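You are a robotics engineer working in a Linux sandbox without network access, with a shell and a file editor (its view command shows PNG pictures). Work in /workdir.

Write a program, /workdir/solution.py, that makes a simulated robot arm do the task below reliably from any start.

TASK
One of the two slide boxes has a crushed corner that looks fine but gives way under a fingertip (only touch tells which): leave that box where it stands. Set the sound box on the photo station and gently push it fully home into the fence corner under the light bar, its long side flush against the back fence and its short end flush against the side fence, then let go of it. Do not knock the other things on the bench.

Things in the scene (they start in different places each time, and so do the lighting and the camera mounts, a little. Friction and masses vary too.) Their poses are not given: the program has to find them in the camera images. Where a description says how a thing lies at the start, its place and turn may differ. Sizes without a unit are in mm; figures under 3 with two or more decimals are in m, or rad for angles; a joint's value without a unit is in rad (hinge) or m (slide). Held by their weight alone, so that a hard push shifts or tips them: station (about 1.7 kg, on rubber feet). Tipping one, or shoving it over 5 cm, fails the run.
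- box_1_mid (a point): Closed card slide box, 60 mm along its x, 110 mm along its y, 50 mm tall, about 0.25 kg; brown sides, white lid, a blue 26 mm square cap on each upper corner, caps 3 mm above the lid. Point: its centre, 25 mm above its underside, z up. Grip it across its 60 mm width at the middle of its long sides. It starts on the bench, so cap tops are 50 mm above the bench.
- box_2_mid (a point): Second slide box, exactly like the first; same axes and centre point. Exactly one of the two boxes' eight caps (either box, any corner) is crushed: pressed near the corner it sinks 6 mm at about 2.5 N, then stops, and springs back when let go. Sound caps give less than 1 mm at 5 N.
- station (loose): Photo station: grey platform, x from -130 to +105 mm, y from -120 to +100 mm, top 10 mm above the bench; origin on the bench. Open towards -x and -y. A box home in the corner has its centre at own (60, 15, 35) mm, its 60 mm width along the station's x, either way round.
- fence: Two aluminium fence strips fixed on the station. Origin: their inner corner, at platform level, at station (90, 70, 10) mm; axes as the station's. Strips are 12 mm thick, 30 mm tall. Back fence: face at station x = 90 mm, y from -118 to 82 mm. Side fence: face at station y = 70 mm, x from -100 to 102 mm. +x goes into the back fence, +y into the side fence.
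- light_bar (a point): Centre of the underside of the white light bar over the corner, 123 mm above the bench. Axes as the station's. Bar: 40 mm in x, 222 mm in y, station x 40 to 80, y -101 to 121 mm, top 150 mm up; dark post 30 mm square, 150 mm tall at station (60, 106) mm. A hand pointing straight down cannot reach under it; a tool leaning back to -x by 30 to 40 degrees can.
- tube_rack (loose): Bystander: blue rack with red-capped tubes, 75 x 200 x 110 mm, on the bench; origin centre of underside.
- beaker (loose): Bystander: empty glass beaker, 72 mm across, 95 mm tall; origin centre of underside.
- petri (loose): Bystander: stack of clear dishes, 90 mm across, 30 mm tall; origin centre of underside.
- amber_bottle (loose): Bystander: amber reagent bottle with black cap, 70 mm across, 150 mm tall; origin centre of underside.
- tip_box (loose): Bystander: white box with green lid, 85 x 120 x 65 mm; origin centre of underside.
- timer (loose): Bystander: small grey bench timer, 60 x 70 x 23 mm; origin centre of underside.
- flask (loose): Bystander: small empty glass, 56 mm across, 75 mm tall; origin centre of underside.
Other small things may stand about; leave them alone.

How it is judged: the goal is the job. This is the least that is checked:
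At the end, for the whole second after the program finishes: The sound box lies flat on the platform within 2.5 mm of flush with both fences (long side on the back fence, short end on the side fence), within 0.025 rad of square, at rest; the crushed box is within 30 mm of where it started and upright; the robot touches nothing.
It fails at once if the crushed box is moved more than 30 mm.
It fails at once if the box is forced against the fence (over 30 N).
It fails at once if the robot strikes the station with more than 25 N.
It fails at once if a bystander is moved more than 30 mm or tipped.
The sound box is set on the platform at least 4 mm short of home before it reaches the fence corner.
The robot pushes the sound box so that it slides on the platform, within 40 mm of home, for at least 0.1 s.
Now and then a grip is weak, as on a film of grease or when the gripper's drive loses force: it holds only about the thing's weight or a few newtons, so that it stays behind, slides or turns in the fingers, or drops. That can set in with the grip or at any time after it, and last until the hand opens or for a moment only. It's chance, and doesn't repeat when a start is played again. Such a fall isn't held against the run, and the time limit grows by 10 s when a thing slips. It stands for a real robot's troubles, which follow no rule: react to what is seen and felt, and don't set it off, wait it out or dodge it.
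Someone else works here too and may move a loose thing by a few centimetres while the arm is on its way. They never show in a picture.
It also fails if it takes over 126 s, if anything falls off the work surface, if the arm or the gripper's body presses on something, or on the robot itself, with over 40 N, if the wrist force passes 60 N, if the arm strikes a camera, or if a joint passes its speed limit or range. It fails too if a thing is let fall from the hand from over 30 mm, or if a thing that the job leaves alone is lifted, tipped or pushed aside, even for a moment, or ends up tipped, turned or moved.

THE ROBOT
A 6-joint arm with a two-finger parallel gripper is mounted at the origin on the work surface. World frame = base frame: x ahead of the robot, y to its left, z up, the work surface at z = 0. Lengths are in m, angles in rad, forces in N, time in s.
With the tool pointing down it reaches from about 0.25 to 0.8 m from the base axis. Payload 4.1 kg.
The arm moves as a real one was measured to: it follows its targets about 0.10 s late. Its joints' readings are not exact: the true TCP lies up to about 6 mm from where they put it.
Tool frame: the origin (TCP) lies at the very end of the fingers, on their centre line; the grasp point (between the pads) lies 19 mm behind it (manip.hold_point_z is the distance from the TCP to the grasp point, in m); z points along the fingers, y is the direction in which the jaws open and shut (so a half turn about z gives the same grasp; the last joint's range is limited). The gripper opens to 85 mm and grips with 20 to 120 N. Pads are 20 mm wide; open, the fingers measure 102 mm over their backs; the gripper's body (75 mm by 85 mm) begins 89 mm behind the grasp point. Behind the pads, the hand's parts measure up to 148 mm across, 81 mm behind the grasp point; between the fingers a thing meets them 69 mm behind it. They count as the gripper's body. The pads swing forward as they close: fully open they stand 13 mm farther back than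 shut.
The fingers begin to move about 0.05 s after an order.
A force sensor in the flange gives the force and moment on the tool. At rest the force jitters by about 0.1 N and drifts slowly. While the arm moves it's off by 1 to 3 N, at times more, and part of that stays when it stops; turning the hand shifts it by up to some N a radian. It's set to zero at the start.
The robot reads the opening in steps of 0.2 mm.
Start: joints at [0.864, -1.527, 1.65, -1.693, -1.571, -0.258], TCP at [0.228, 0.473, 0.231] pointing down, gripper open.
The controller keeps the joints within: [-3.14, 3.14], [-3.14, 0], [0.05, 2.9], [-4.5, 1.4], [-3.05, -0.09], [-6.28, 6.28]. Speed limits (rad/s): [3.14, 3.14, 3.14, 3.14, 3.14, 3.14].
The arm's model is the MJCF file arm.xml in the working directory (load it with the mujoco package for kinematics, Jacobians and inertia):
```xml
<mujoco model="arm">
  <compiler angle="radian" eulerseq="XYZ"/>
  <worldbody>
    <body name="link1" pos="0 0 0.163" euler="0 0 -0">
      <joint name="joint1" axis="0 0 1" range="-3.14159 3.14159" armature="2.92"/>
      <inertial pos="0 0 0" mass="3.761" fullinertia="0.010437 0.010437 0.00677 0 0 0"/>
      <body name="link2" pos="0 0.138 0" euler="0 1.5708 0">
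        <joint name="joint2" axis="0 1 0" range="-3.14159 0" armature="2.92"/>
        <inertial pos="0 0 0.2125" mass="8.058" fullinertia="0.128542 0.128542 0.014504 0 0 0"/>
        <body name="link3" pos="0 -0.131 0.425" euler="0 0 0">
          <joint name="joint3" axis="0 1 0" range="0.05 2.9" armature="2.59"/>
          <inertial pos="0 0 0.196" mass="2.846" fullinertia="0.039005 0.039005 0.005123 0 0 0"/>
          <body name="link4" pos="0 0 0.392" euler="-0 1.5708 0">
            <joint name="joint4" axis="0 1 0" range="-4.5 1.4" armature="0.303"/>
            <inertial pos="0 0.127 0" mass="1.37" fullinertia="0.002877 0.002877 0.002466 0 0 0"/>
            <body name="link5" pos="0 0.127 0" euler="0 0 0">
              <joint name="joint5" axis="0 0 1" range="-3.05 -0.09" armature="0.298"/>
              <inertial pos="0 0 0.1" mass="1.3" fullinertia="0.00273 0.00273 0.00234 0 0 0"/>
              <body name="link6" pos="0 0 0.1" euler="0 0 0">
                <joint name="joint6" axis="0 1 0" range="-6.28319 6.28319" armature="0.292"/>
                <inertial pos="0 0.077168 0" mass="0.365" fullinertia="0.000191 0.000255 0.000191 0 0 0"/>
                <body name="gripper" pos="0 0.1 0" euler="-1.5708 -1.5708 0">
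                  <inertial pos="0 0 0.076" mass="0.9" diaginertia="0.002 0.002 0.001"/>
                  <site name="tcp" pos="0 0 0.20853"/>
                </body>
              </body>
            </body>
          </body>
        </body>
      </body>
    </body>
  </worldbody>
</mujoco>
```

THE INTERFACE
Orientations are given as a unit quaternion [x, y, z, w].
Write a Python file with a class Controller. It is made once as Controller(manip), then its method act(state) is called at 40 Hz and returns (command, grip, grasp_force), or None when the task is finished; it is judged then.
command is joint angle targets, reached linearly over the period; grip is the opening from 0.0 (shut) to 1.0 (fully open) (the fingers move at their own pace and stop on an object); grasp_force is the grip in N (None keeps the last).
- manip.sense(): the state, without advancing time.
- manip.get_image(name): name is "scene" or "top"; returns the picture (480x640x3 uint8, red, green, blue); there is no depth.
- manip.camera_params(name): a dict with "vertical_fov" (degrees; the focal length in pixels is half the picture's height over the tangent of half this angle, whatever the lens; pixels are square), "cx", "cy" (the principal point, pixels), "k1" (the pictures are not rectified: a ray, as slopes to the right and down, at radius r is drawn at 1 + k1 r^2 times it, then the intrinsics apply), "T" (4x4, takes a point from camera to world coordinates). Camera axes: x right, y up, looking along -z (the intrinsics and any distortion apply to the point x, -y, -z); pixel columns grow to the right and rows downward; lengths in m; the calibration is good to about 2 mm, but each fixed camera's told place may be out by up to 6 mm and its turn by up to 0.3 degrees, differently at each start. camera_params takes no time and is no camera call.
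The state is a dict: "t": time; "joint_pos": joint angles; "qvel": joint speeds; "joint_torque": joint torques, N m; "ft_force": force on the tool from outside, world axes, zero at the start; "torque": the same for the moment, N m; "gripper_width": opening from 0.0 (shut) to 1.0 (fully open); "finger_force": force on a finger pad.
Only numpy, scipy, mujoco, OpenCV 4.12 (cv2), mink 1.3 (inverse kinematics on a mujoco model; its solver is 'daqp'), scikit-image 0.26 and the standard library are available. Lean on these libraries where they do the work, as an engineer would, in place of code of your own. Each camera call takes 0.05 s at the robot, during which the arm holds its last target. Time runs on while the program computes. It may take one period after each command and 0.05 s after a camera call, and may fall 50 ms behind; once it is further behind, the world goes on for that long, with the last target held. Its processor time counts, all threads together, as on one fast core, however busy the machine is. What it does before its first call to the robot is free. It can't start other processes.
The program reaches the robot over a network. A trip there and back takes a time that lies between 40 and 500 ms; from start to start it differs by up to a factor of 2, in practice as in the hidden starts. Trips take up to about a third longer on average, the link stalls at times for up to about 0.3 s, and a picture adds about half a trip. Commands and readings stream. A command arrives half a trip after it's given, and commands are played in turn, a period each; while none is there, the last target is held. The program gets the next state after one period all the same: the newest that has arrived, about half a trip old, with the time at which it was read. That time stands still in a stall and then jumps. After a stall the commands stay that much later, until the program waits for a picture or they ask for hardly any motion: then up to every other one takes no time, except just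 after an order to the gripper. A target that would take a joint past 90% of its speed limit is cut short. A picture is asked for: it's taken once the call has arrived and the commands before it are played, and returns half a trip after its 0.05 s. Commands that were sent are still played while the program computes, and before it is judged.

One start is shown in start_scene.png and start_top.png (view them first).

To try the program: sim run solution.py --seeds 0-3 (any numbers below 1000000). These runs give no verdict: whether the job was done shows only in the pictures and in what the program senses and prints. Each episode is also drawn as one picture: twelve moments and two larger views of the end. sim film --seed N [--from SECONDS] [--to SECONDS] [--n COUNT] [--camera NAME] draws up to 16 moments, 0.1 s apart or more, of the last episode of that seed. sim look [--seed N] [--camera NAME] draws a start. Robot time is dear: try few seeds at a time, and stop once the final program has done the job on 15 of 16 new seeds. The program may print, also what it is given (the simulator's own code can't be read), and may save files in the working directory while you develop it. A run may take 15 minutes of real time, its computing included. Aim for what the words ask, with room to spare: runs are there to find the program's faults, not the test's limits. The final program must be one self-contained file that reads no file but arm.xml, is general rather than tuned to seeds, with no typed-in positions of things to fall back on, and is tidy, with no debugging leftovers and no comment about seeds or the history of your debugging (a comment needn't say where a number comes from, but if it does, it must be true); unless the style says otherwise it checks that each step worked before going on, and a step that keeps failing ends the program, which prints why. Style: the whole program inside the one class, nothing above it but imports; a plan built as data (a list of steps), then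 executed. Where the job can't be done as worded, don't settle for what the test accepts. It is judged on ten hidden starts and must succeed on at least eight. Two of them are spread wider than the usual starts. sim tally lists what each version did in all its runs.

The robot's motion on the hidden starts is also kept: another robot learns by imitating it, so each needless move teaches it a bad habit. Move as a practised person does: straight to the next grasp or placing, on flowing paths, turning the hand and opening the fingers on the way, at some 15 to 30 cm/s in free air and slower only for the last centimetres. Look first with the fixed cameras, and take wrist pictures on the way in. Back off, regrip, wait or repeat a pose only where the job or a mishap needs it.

View /workdir/start_scene.png

View /workdir/start_top.png

```bash
cd /workdir; ls -la; sim --help; sim run --help; sim look --help; sim film --help; nproc; python -V
```

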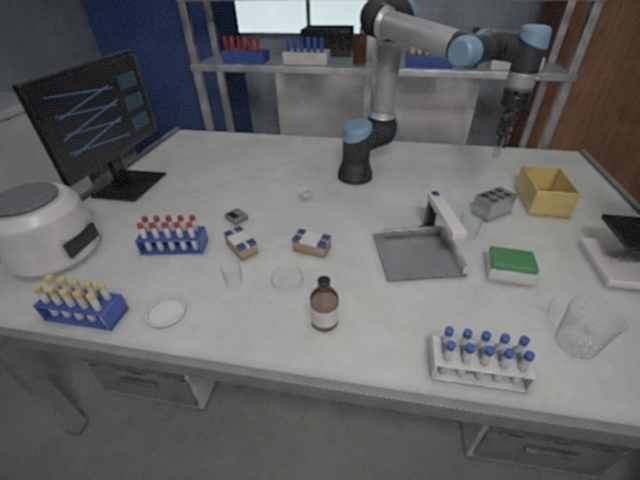

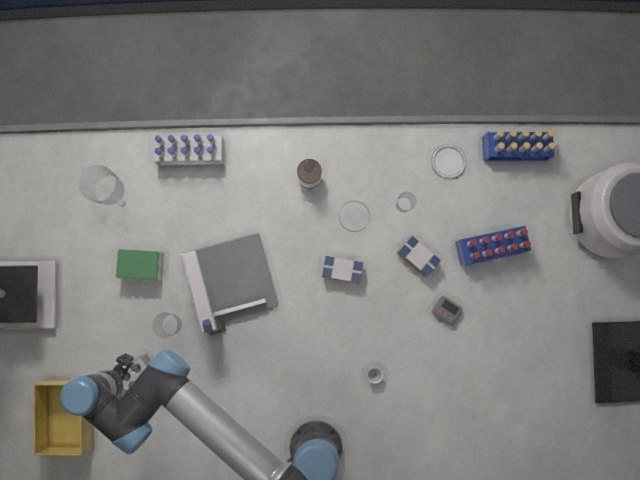

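```text
total 792
drwxr-xr-x  3 agent agent   4096 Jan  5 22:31 .
drwxr-xr-x 23 root  root    4096 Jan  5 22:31 ..
-rw-r--r--  1 agent agent   1909 Jan  1  1970 arm.xml
drwxr-xr-x  2 agent agent   4096 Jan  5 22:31 pics
-rw-r--r--  1 agent agent 405895 Jan  1  1970 start_scene.png
-rw-r--r--  1 agent agent 381012 Jan  1  1970 start_top.png
usage: sim [-h] {run,look,film,tally} ...

positional arguments:
  {run,look,film,tally}

options:
  -h, --help            show this help message and exit
usage: sim run [-h] [--seeds SEEDS] [--film] program

positional arguments:
  program

options:
  -h, --help     show this help message and exit
  --seeds SEEDS
  --film
usage: sim look [-h] [--seed SEED] [--camera CAMERA]

options:
  -h, --help       show this help message and exit
  --seed SEED
  --camera CAMERA
usage: sim film [-h] [--seed SEED] [--from START] [--to STOP] [--n N]
                [--camera CAMERA]

options:
  -h, --help       show this help message and exit
  --seed SEED
  --from START
  --to STOP
  --n N
  --camera CAMERA
4
Python 3.13.15
```

```bash
cd /workdir; mkdir -p data; cat > grab.py <<'E'
import numpy as np, pickle, time, os
class Controller:
    def __init__(s, m):
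        s.m=m
    def act(s, st):
        m=s.m
        d={'st':st}
        for n in('top','scene'):
            d[n]=[m.get_image(n) for i in range(2)]; d[n+'_p']=m.camera_params(n)
            print(m.sense()['t'])
        print(st, d['top_p'], d['scene_p'], m.hold_point_z, [a for a in dir(m) if a[0]!='_'])
        f='data/g_%d.pkl'%int(abs(d['top_p']['T'][0][3])*1e7)
        print(f)
        pickle.dump(d,open(f,'wb'))
        return None
E
time sim run grab.py --seeds 0-3; ls data pics; sim look --seed 5 --camera top
```

```text
seed 0: ran (3.37 s)
  peaks (forces smoothed over 0.04 s; joint_speed as a share of its limit): {'wrist_N': 0.02, 'joint_speed': 0.0}
  printed:
    0.9
    1.8917
    {'t': 0.0, 'joint_pos': array([ 0.86388 , -1.527108,  1.64964 , -1.693188, -1.5708  , -0.258156]), 'qvel': array([ 0.00127696, -0.00053654, -0.00155787, -0.00144297, -0.00089995,
           -0.00045053]), 'joint_torque': array([ 1.46353588e-03, -2.52717567e+01, -2.29407603e+01, -2.51348257e+00,
            7.74828709e-03,  1.87145804e-03]), 'ft_force': array([0., 0., 0.]), 'torque': array([-5.58619361e-05, -7.85995288e-04,  4.75456724e-04]), 'finger_force': 0.0, 'gripper_width': 1.0008196721311475} {'vertical_fov': 41.95955565454042, 'cx': 320.3727467057245, 'cy': 247.39766471766367, 'k1': -0.11525381238375716, 'T': array([[-7.34958925e-03,  9.96245016e-01, -8.62661652e-02,
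             4.11771161e-01],
           [-9.99972698e-01, -7.25609530e-03,  1.39730114e-03,
            -3.12265917e-02],
           [ 7.66098785e-04,  8.62740796e-02,  9.96271146e-01,
             1.81822670e+00],
           [ 0.00000000e+00,  0.00000000e+00,  0.00000000e+00,
             1.00000000e+00]])} {'vertical_fov': 69.57839368060579, 'cx': 323.98759557903327, 'cy': 236.19927846693648, 'k1': -0.013545401977967756, 'T': array([[-0.16273301, -0.61449546,  0.7719542 ,  1.31584581],
           [ 0.9866451 , -0.10692123,  0.1228792 ,  0.10329395],
           [ 0.00702958,  0.78164133,  0.62368855,  0.71216854],
           [ 0.        ,  0.        ,  0.        ,  1.        ]])} 0.0188 ['IKError', 'camera_params', 'get_image', 'hold_point_z', 'sense']
    data/g_4117711.pkl
seed 1: ran (2.72 s)
  peaks (forces smoothed over 0.04 s; joint_speed as a share of its limit): {'wrist_N': 0.02, 'joint_speed': 0.0}
  printed:
    0.55
    1.325
    {'t': 0.0, 'joint_pos': array([ 0.863904, -1.527084,  1.649604, -1.693212, -1.570788, -0.258084]), 'qvel': array([-5.49228538e-05,  4.02347687e-04, -1.27380321e-03, -7.21536344e-04,
            2.80627008e-03,  1.23000582e-03]), 'joint_torque': array([ 2.47502812e-03, -2.52778732e+01, -2.29384517e+01, -2.51278987e+00,
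            1.29026264e-02,  4.34933737e-03]), 'ft_force': array([0., 0., 0.]), 'torque': array([0.00911013, 0.00607307, 0.0034328 ]), 'finger_force': 0.0, 'gripper_width': 1.0008196721311475} {'vertical_fov': 41.95955565454042, 'cx': 320.3727467057245, 'cy': 247.39766471766367, 'k1': -0.11525381238375716, 'T': array([[-0.02012047,  0.99552326, -0.09235047,  0.39426514],
           [-0.99978918, -0.02041264, -0.00222014, -0.02065404],
           [-0.00409532,  0.09228633,  0.99572409,  1.8392861 ],
           [ 0.        ,  0.        ,  0.        ,  1.        ]])} {'vertical_fov': 69.57839368060579, 'cx': 323.98759557903327, 'cy': 236.19927846693648, 'k1': -0.013545401977967756, 'T': array([[-0.12467292, -0.59976745,  0.79040222,  1.31863923],
           [ 0.99216593, -0.08175503,  0.09446104,  0.08188018],
           [ 0.0079647 ,  0.79598689,  0.60526146,  0.67379397],
           [ 0.        ,  0.        ,  0.        ,  1.        ]])} 0.0188 ['IKError', 'camera_params', 'get_image', 'hold_point_z', 'sense']
    data/g_3942651.pkl
seed 2: ran (3.53 s)
  peaks (forces smoothed over 0.04 s; joint_speed as a share of its limit): {'wrist_N': 0.02, 'joint_speed': 0.0}
  printed:
    0.9417
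    2.0667
    {'t': 0.0, 'joint_pos': array([ 0.86394 , -1.527084,  1.649616, -1.6932  , -1.570824, -0.258072]), 'qvel': array([-2.95104055e-04, -8.00160750e-04,  1.59567702e-03,  5.35343935e-05,
            1.87302601e-03, -1.86674001e-03]), 'joint_torque': array([ 1.48029231e-03, -2.52819847e+01, -2.29409425e+01, -2.51357556e+00,
            8.17152749e-03, -3.35423189e-03]), 'ft_force': array([0., 0., 0.]), 'torque': array([-0.00013985,  0.0013235 ,  0.00099805]), 'finger_force': 0.0, 'gripper_width': 1.0008196721311475} {'vertical_fov': 41.95955565454042, 'cx': 320.3727467057245, 'cy': 247.39766471766367, 'k1': -0.11525381238375716, 'T': array([[ 0.01459859,  0.99575553, -0.09087248,  0.40569453],
           [-0.99973898,  0.01613329,  0.01617688, -0.00369874],
           [ 0.01757429,  0.0906126 ,  0.99573114,  1.8445955 ],
           [ 0.        ,  0.        ,  0.        ,  1.        ]])} {'vertical_fov': 69.57839368060579, 'cx': 323.98759557903327, 'cy': 236.19927846693648, 'k1': -0.013545401977967756, 'T': array([[-0.16784889, -0.60908343,  0.77514136,  1.33515413],
           [ 0.98564787, -0.08930807,  0.14325624,  0.10945087],
           [-0.01802862,  0.78806182,  0.61533205,  0.6979378 ],
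           [ 0.        ,  0.        ,  0.        ,  1.        ]])} 0.0188 ['IKError', 'camera_params', 'get_image', 'hold_point_z', 'sense']
    data/g_4056945.pkl
seed 3: ran (3.15 s)
  peaks (forces smoothed over 0.04 s; joint_speed as a share of its limit): {'wrist_N': 0.02, 'joint_speed': 0.0}
  printed:
    0.7417
    1.725
    {'t': 0.0, 'joint_pos': array([ 0.863916, -1.527096,  1.649592, -1.6932  , -1.570764, -0.258096]), 'qvel': array([-0.00061229,  0.00102515,  0.00058167,  0.00043693,  0.00032551,
           -0.00141444]), 'joint_torque': array([-2.42365610e-03, -2.52888926e+01, -2.29419934e+01, -2.50834256e+00,
            1.03726083e-02, -6.63207565e-04]), 'ft_force': array([0., 0., 0.]), 'torque': array([-0.0071719 ,  0.00112332,  0.00546732]), 'finger_force': 0.0, 'gripper_width': 1.0008196721311475} {'vertical_fov': 41.95955565454042, 'cx': 320.3727467057245, 'cy': 247.39766471766367, 'k1': -0.11525381238375716, 'T': array([[ 0.02338361,  0.99730061, -0.06960388,  0.41872425],
           [-0.99971858,  0.02304844, -0.00561481, -0.02049699],
           [-0.00399539,  0.06971558,  0.99755891,  1.84550584],
           [ 0.        ,  0.        ,  0.        ,  1.        ]])} {'vertical_fov': 69.57839368060579, 'cx': 323.98759557903327, 'cy': 236.19927846693648, 'k1': -0.013545401977967756, 'T': array([[-0.15649283, -0.61147138,  0.775637  ,  1.33437796],
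           [ 0.98765743, -0.09168121,  0.12699351,  0.09401014],
           [-0.00654156,  0.78593722,  0.6182717 ,  0.69921269],
           [ 0.        ,  0.        ,  0.        ,  1.        ]])} 0.0188 ['IKError', 'camera_params', 'get_image', 'hold_point_z', 'sense']
    data/g_4187242.pkl
4 run
data:
g_3942651.pkl
g_4056945.pkl
g_4117711.pkl
g_4187242.pkl

pics:
picture: /workdir/pics/look_1.png

real	0m6.162s
user	0m0.023s
sys	0m0.005s
```

```bash
cd /workdir; for s in 6 7 8 9 10 11 12 13; do sim look --seed $s --camera top; done; ls pics; python -c "
import pickle,cv2,numpy as np,glob
print(cv2.imread('pics/look_1.png').shape)
fs=['4117711','3942651','4056945','4187242']
ds=[pickle.load(open('data/g_%s.pkl'%f,'rb')) for f in fs]
for i,d in enumerate(ds): pickle.dump(d,open('data/s%d.pkl'%i,'wb'))
cv2.imwrite('a.png',np.vstack([np.hstack([d['top'][0],d['scene'][0]]) for d in ds[1:]])[...,::-1])
L=[cv2.imread('pics/look_%d.png'%i) for i in range(1,10)]
cv2.imwrite('b.png',np.vstack([np.hstack(L[i:i+3]) for i in (0,3,6)]))
"; rm data/g_*
```

View /workdir/a.png

View /workdir/b.png

```text
picture: /workdir/pics/look_2.png
picture: /workdir/pics/look_3.png
picture: /workdir/pics/look_4.png
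picture: /workdir/pics/look_5.png
picture: /workdir/pics/look_6.png
picture: /workdir/pics/look_7.png
picture: /workdir/pics/look_8.png
picture: /workdir/pics/look_9.png
look_1.png
look_2.png
look_3.png
look_4.png
look_5.png
look_6.png
look_7.png
look_8.png
look_9.png
(480, 640, 3)
```

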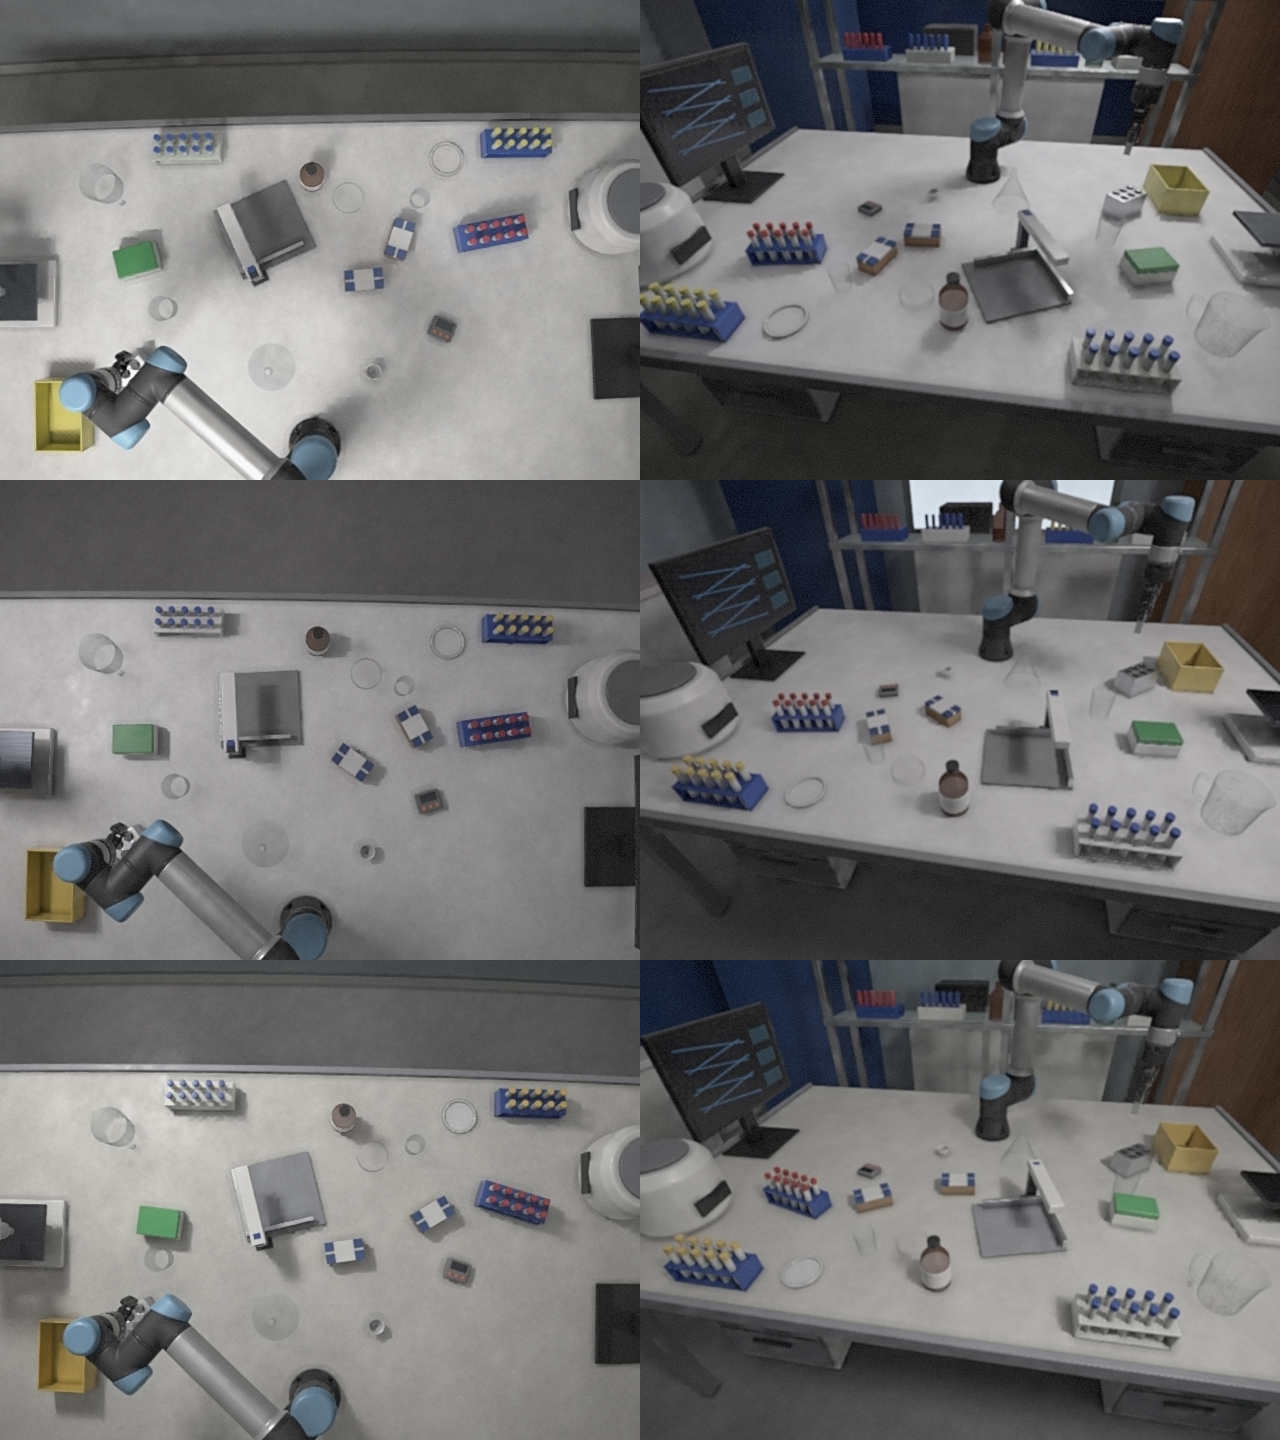

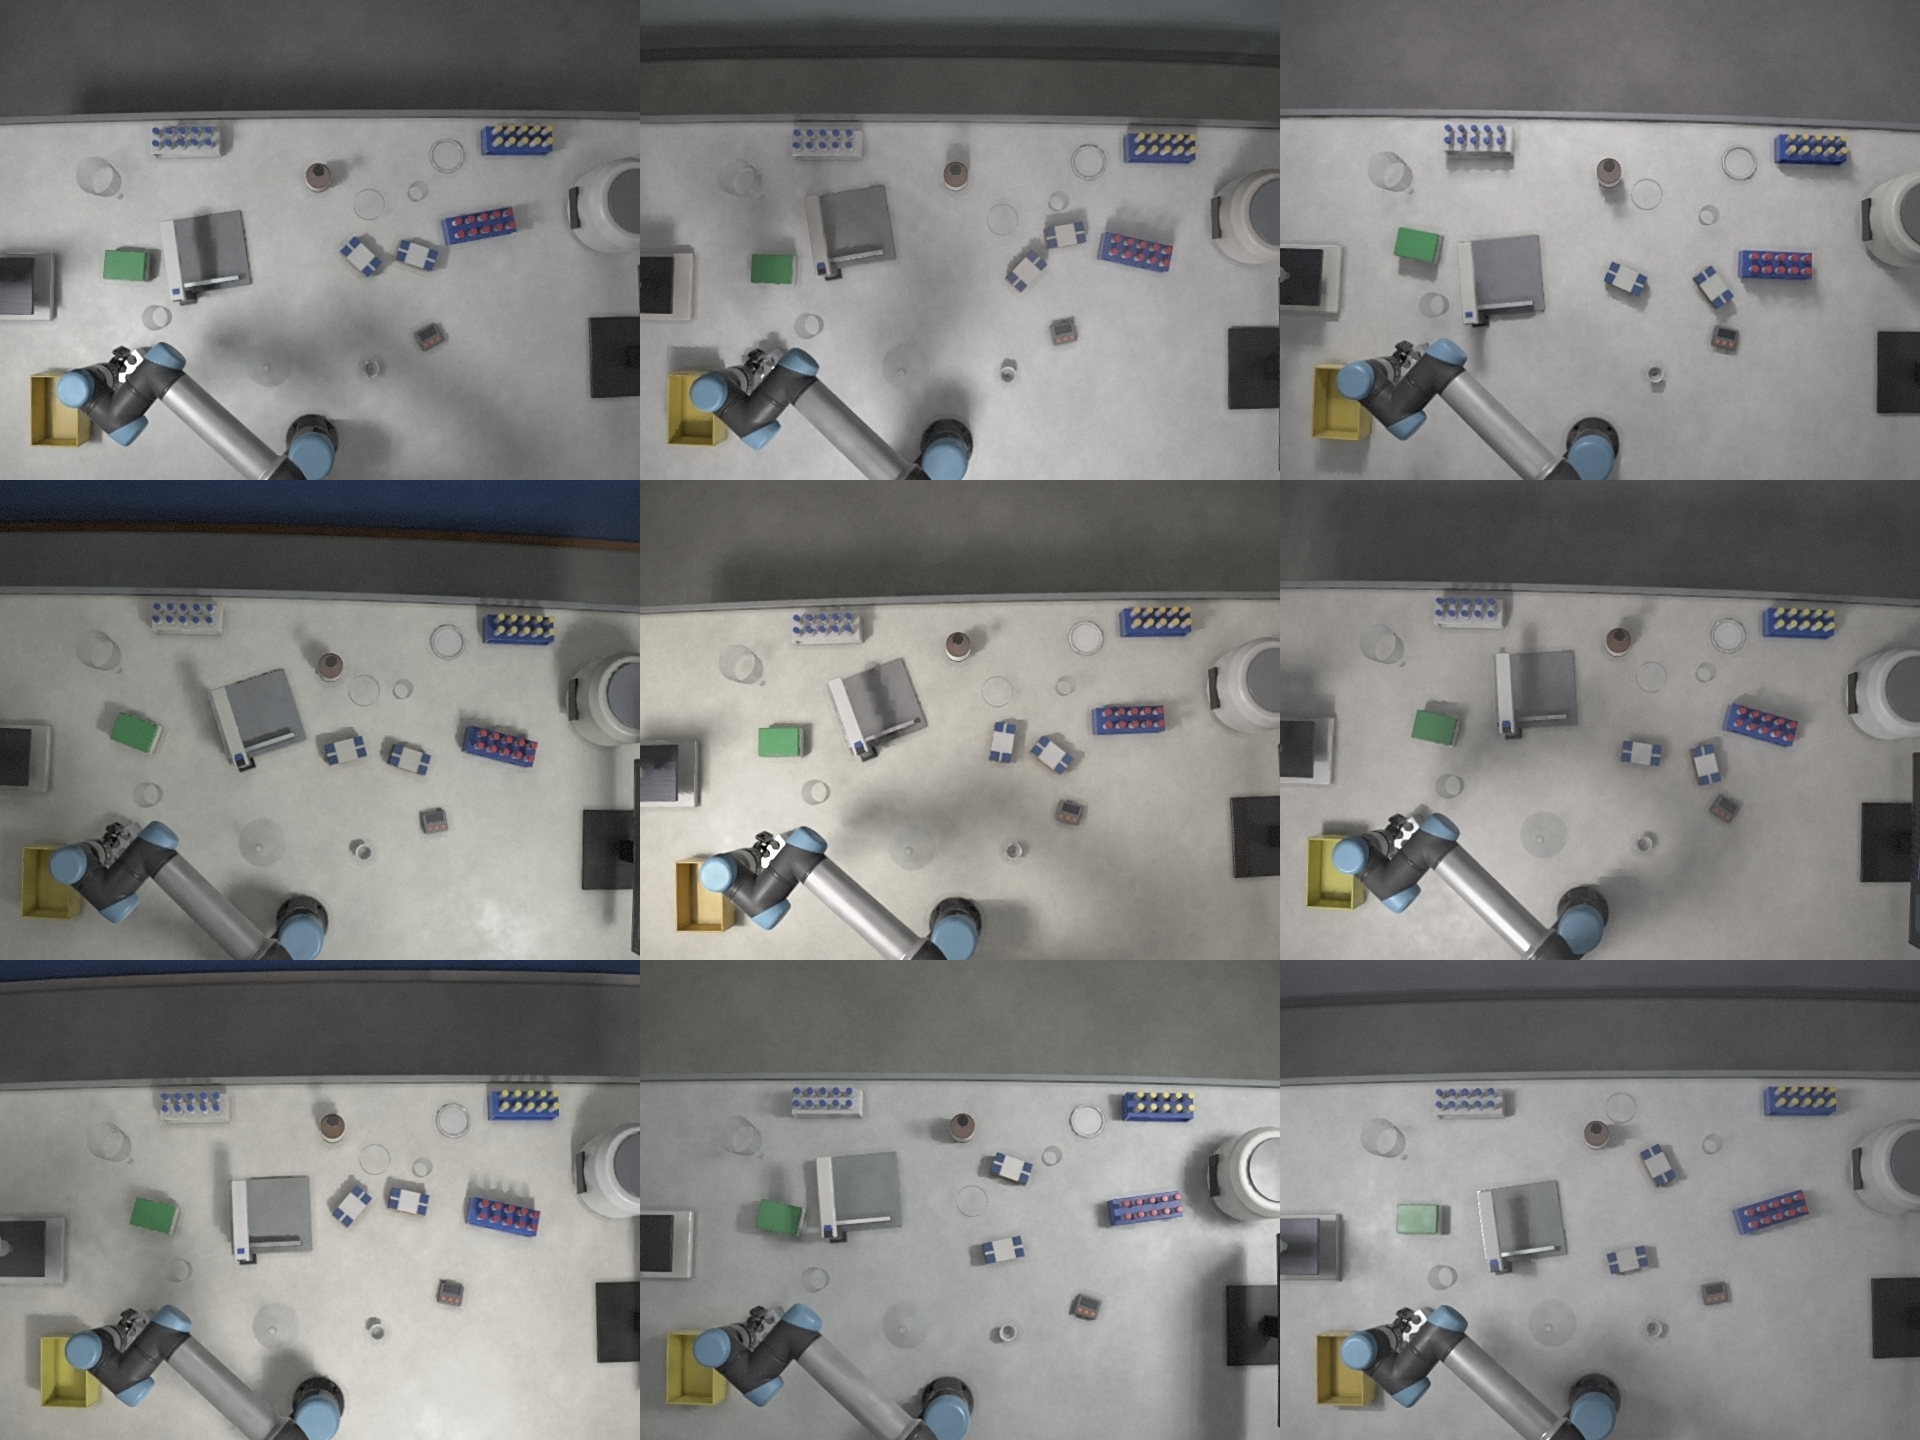

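```bash
cd /workdir; python -c "
import pickle,cv2,numpy as np,glob
ds=[pickle.load(open('data/s%d.pkl'%f,'rb')) for f in range(4)]
z=lambda im,x,y,w,h,k:cv2.resize(im[y:y+h,x:x+w],None,fx=k,fy=k,interpolation=cv2.INTER_CUBIC)
cv2.imwrite('a.png',np.vstack([z(ds[1]['top'][0],190,160,280,150,5),z(ds[1]['scene'][0],190,190,280,150,5)])[...,::-1])
cv2.imwrite('b.png',np.vstack([z(ds[0]['top'][0],170,210,280,150,5),z(ds[0]['scene'][0],210,160,280,150,5)])[...,::-1])
"
```

View /workdir/a.png

View /workdir/b.png

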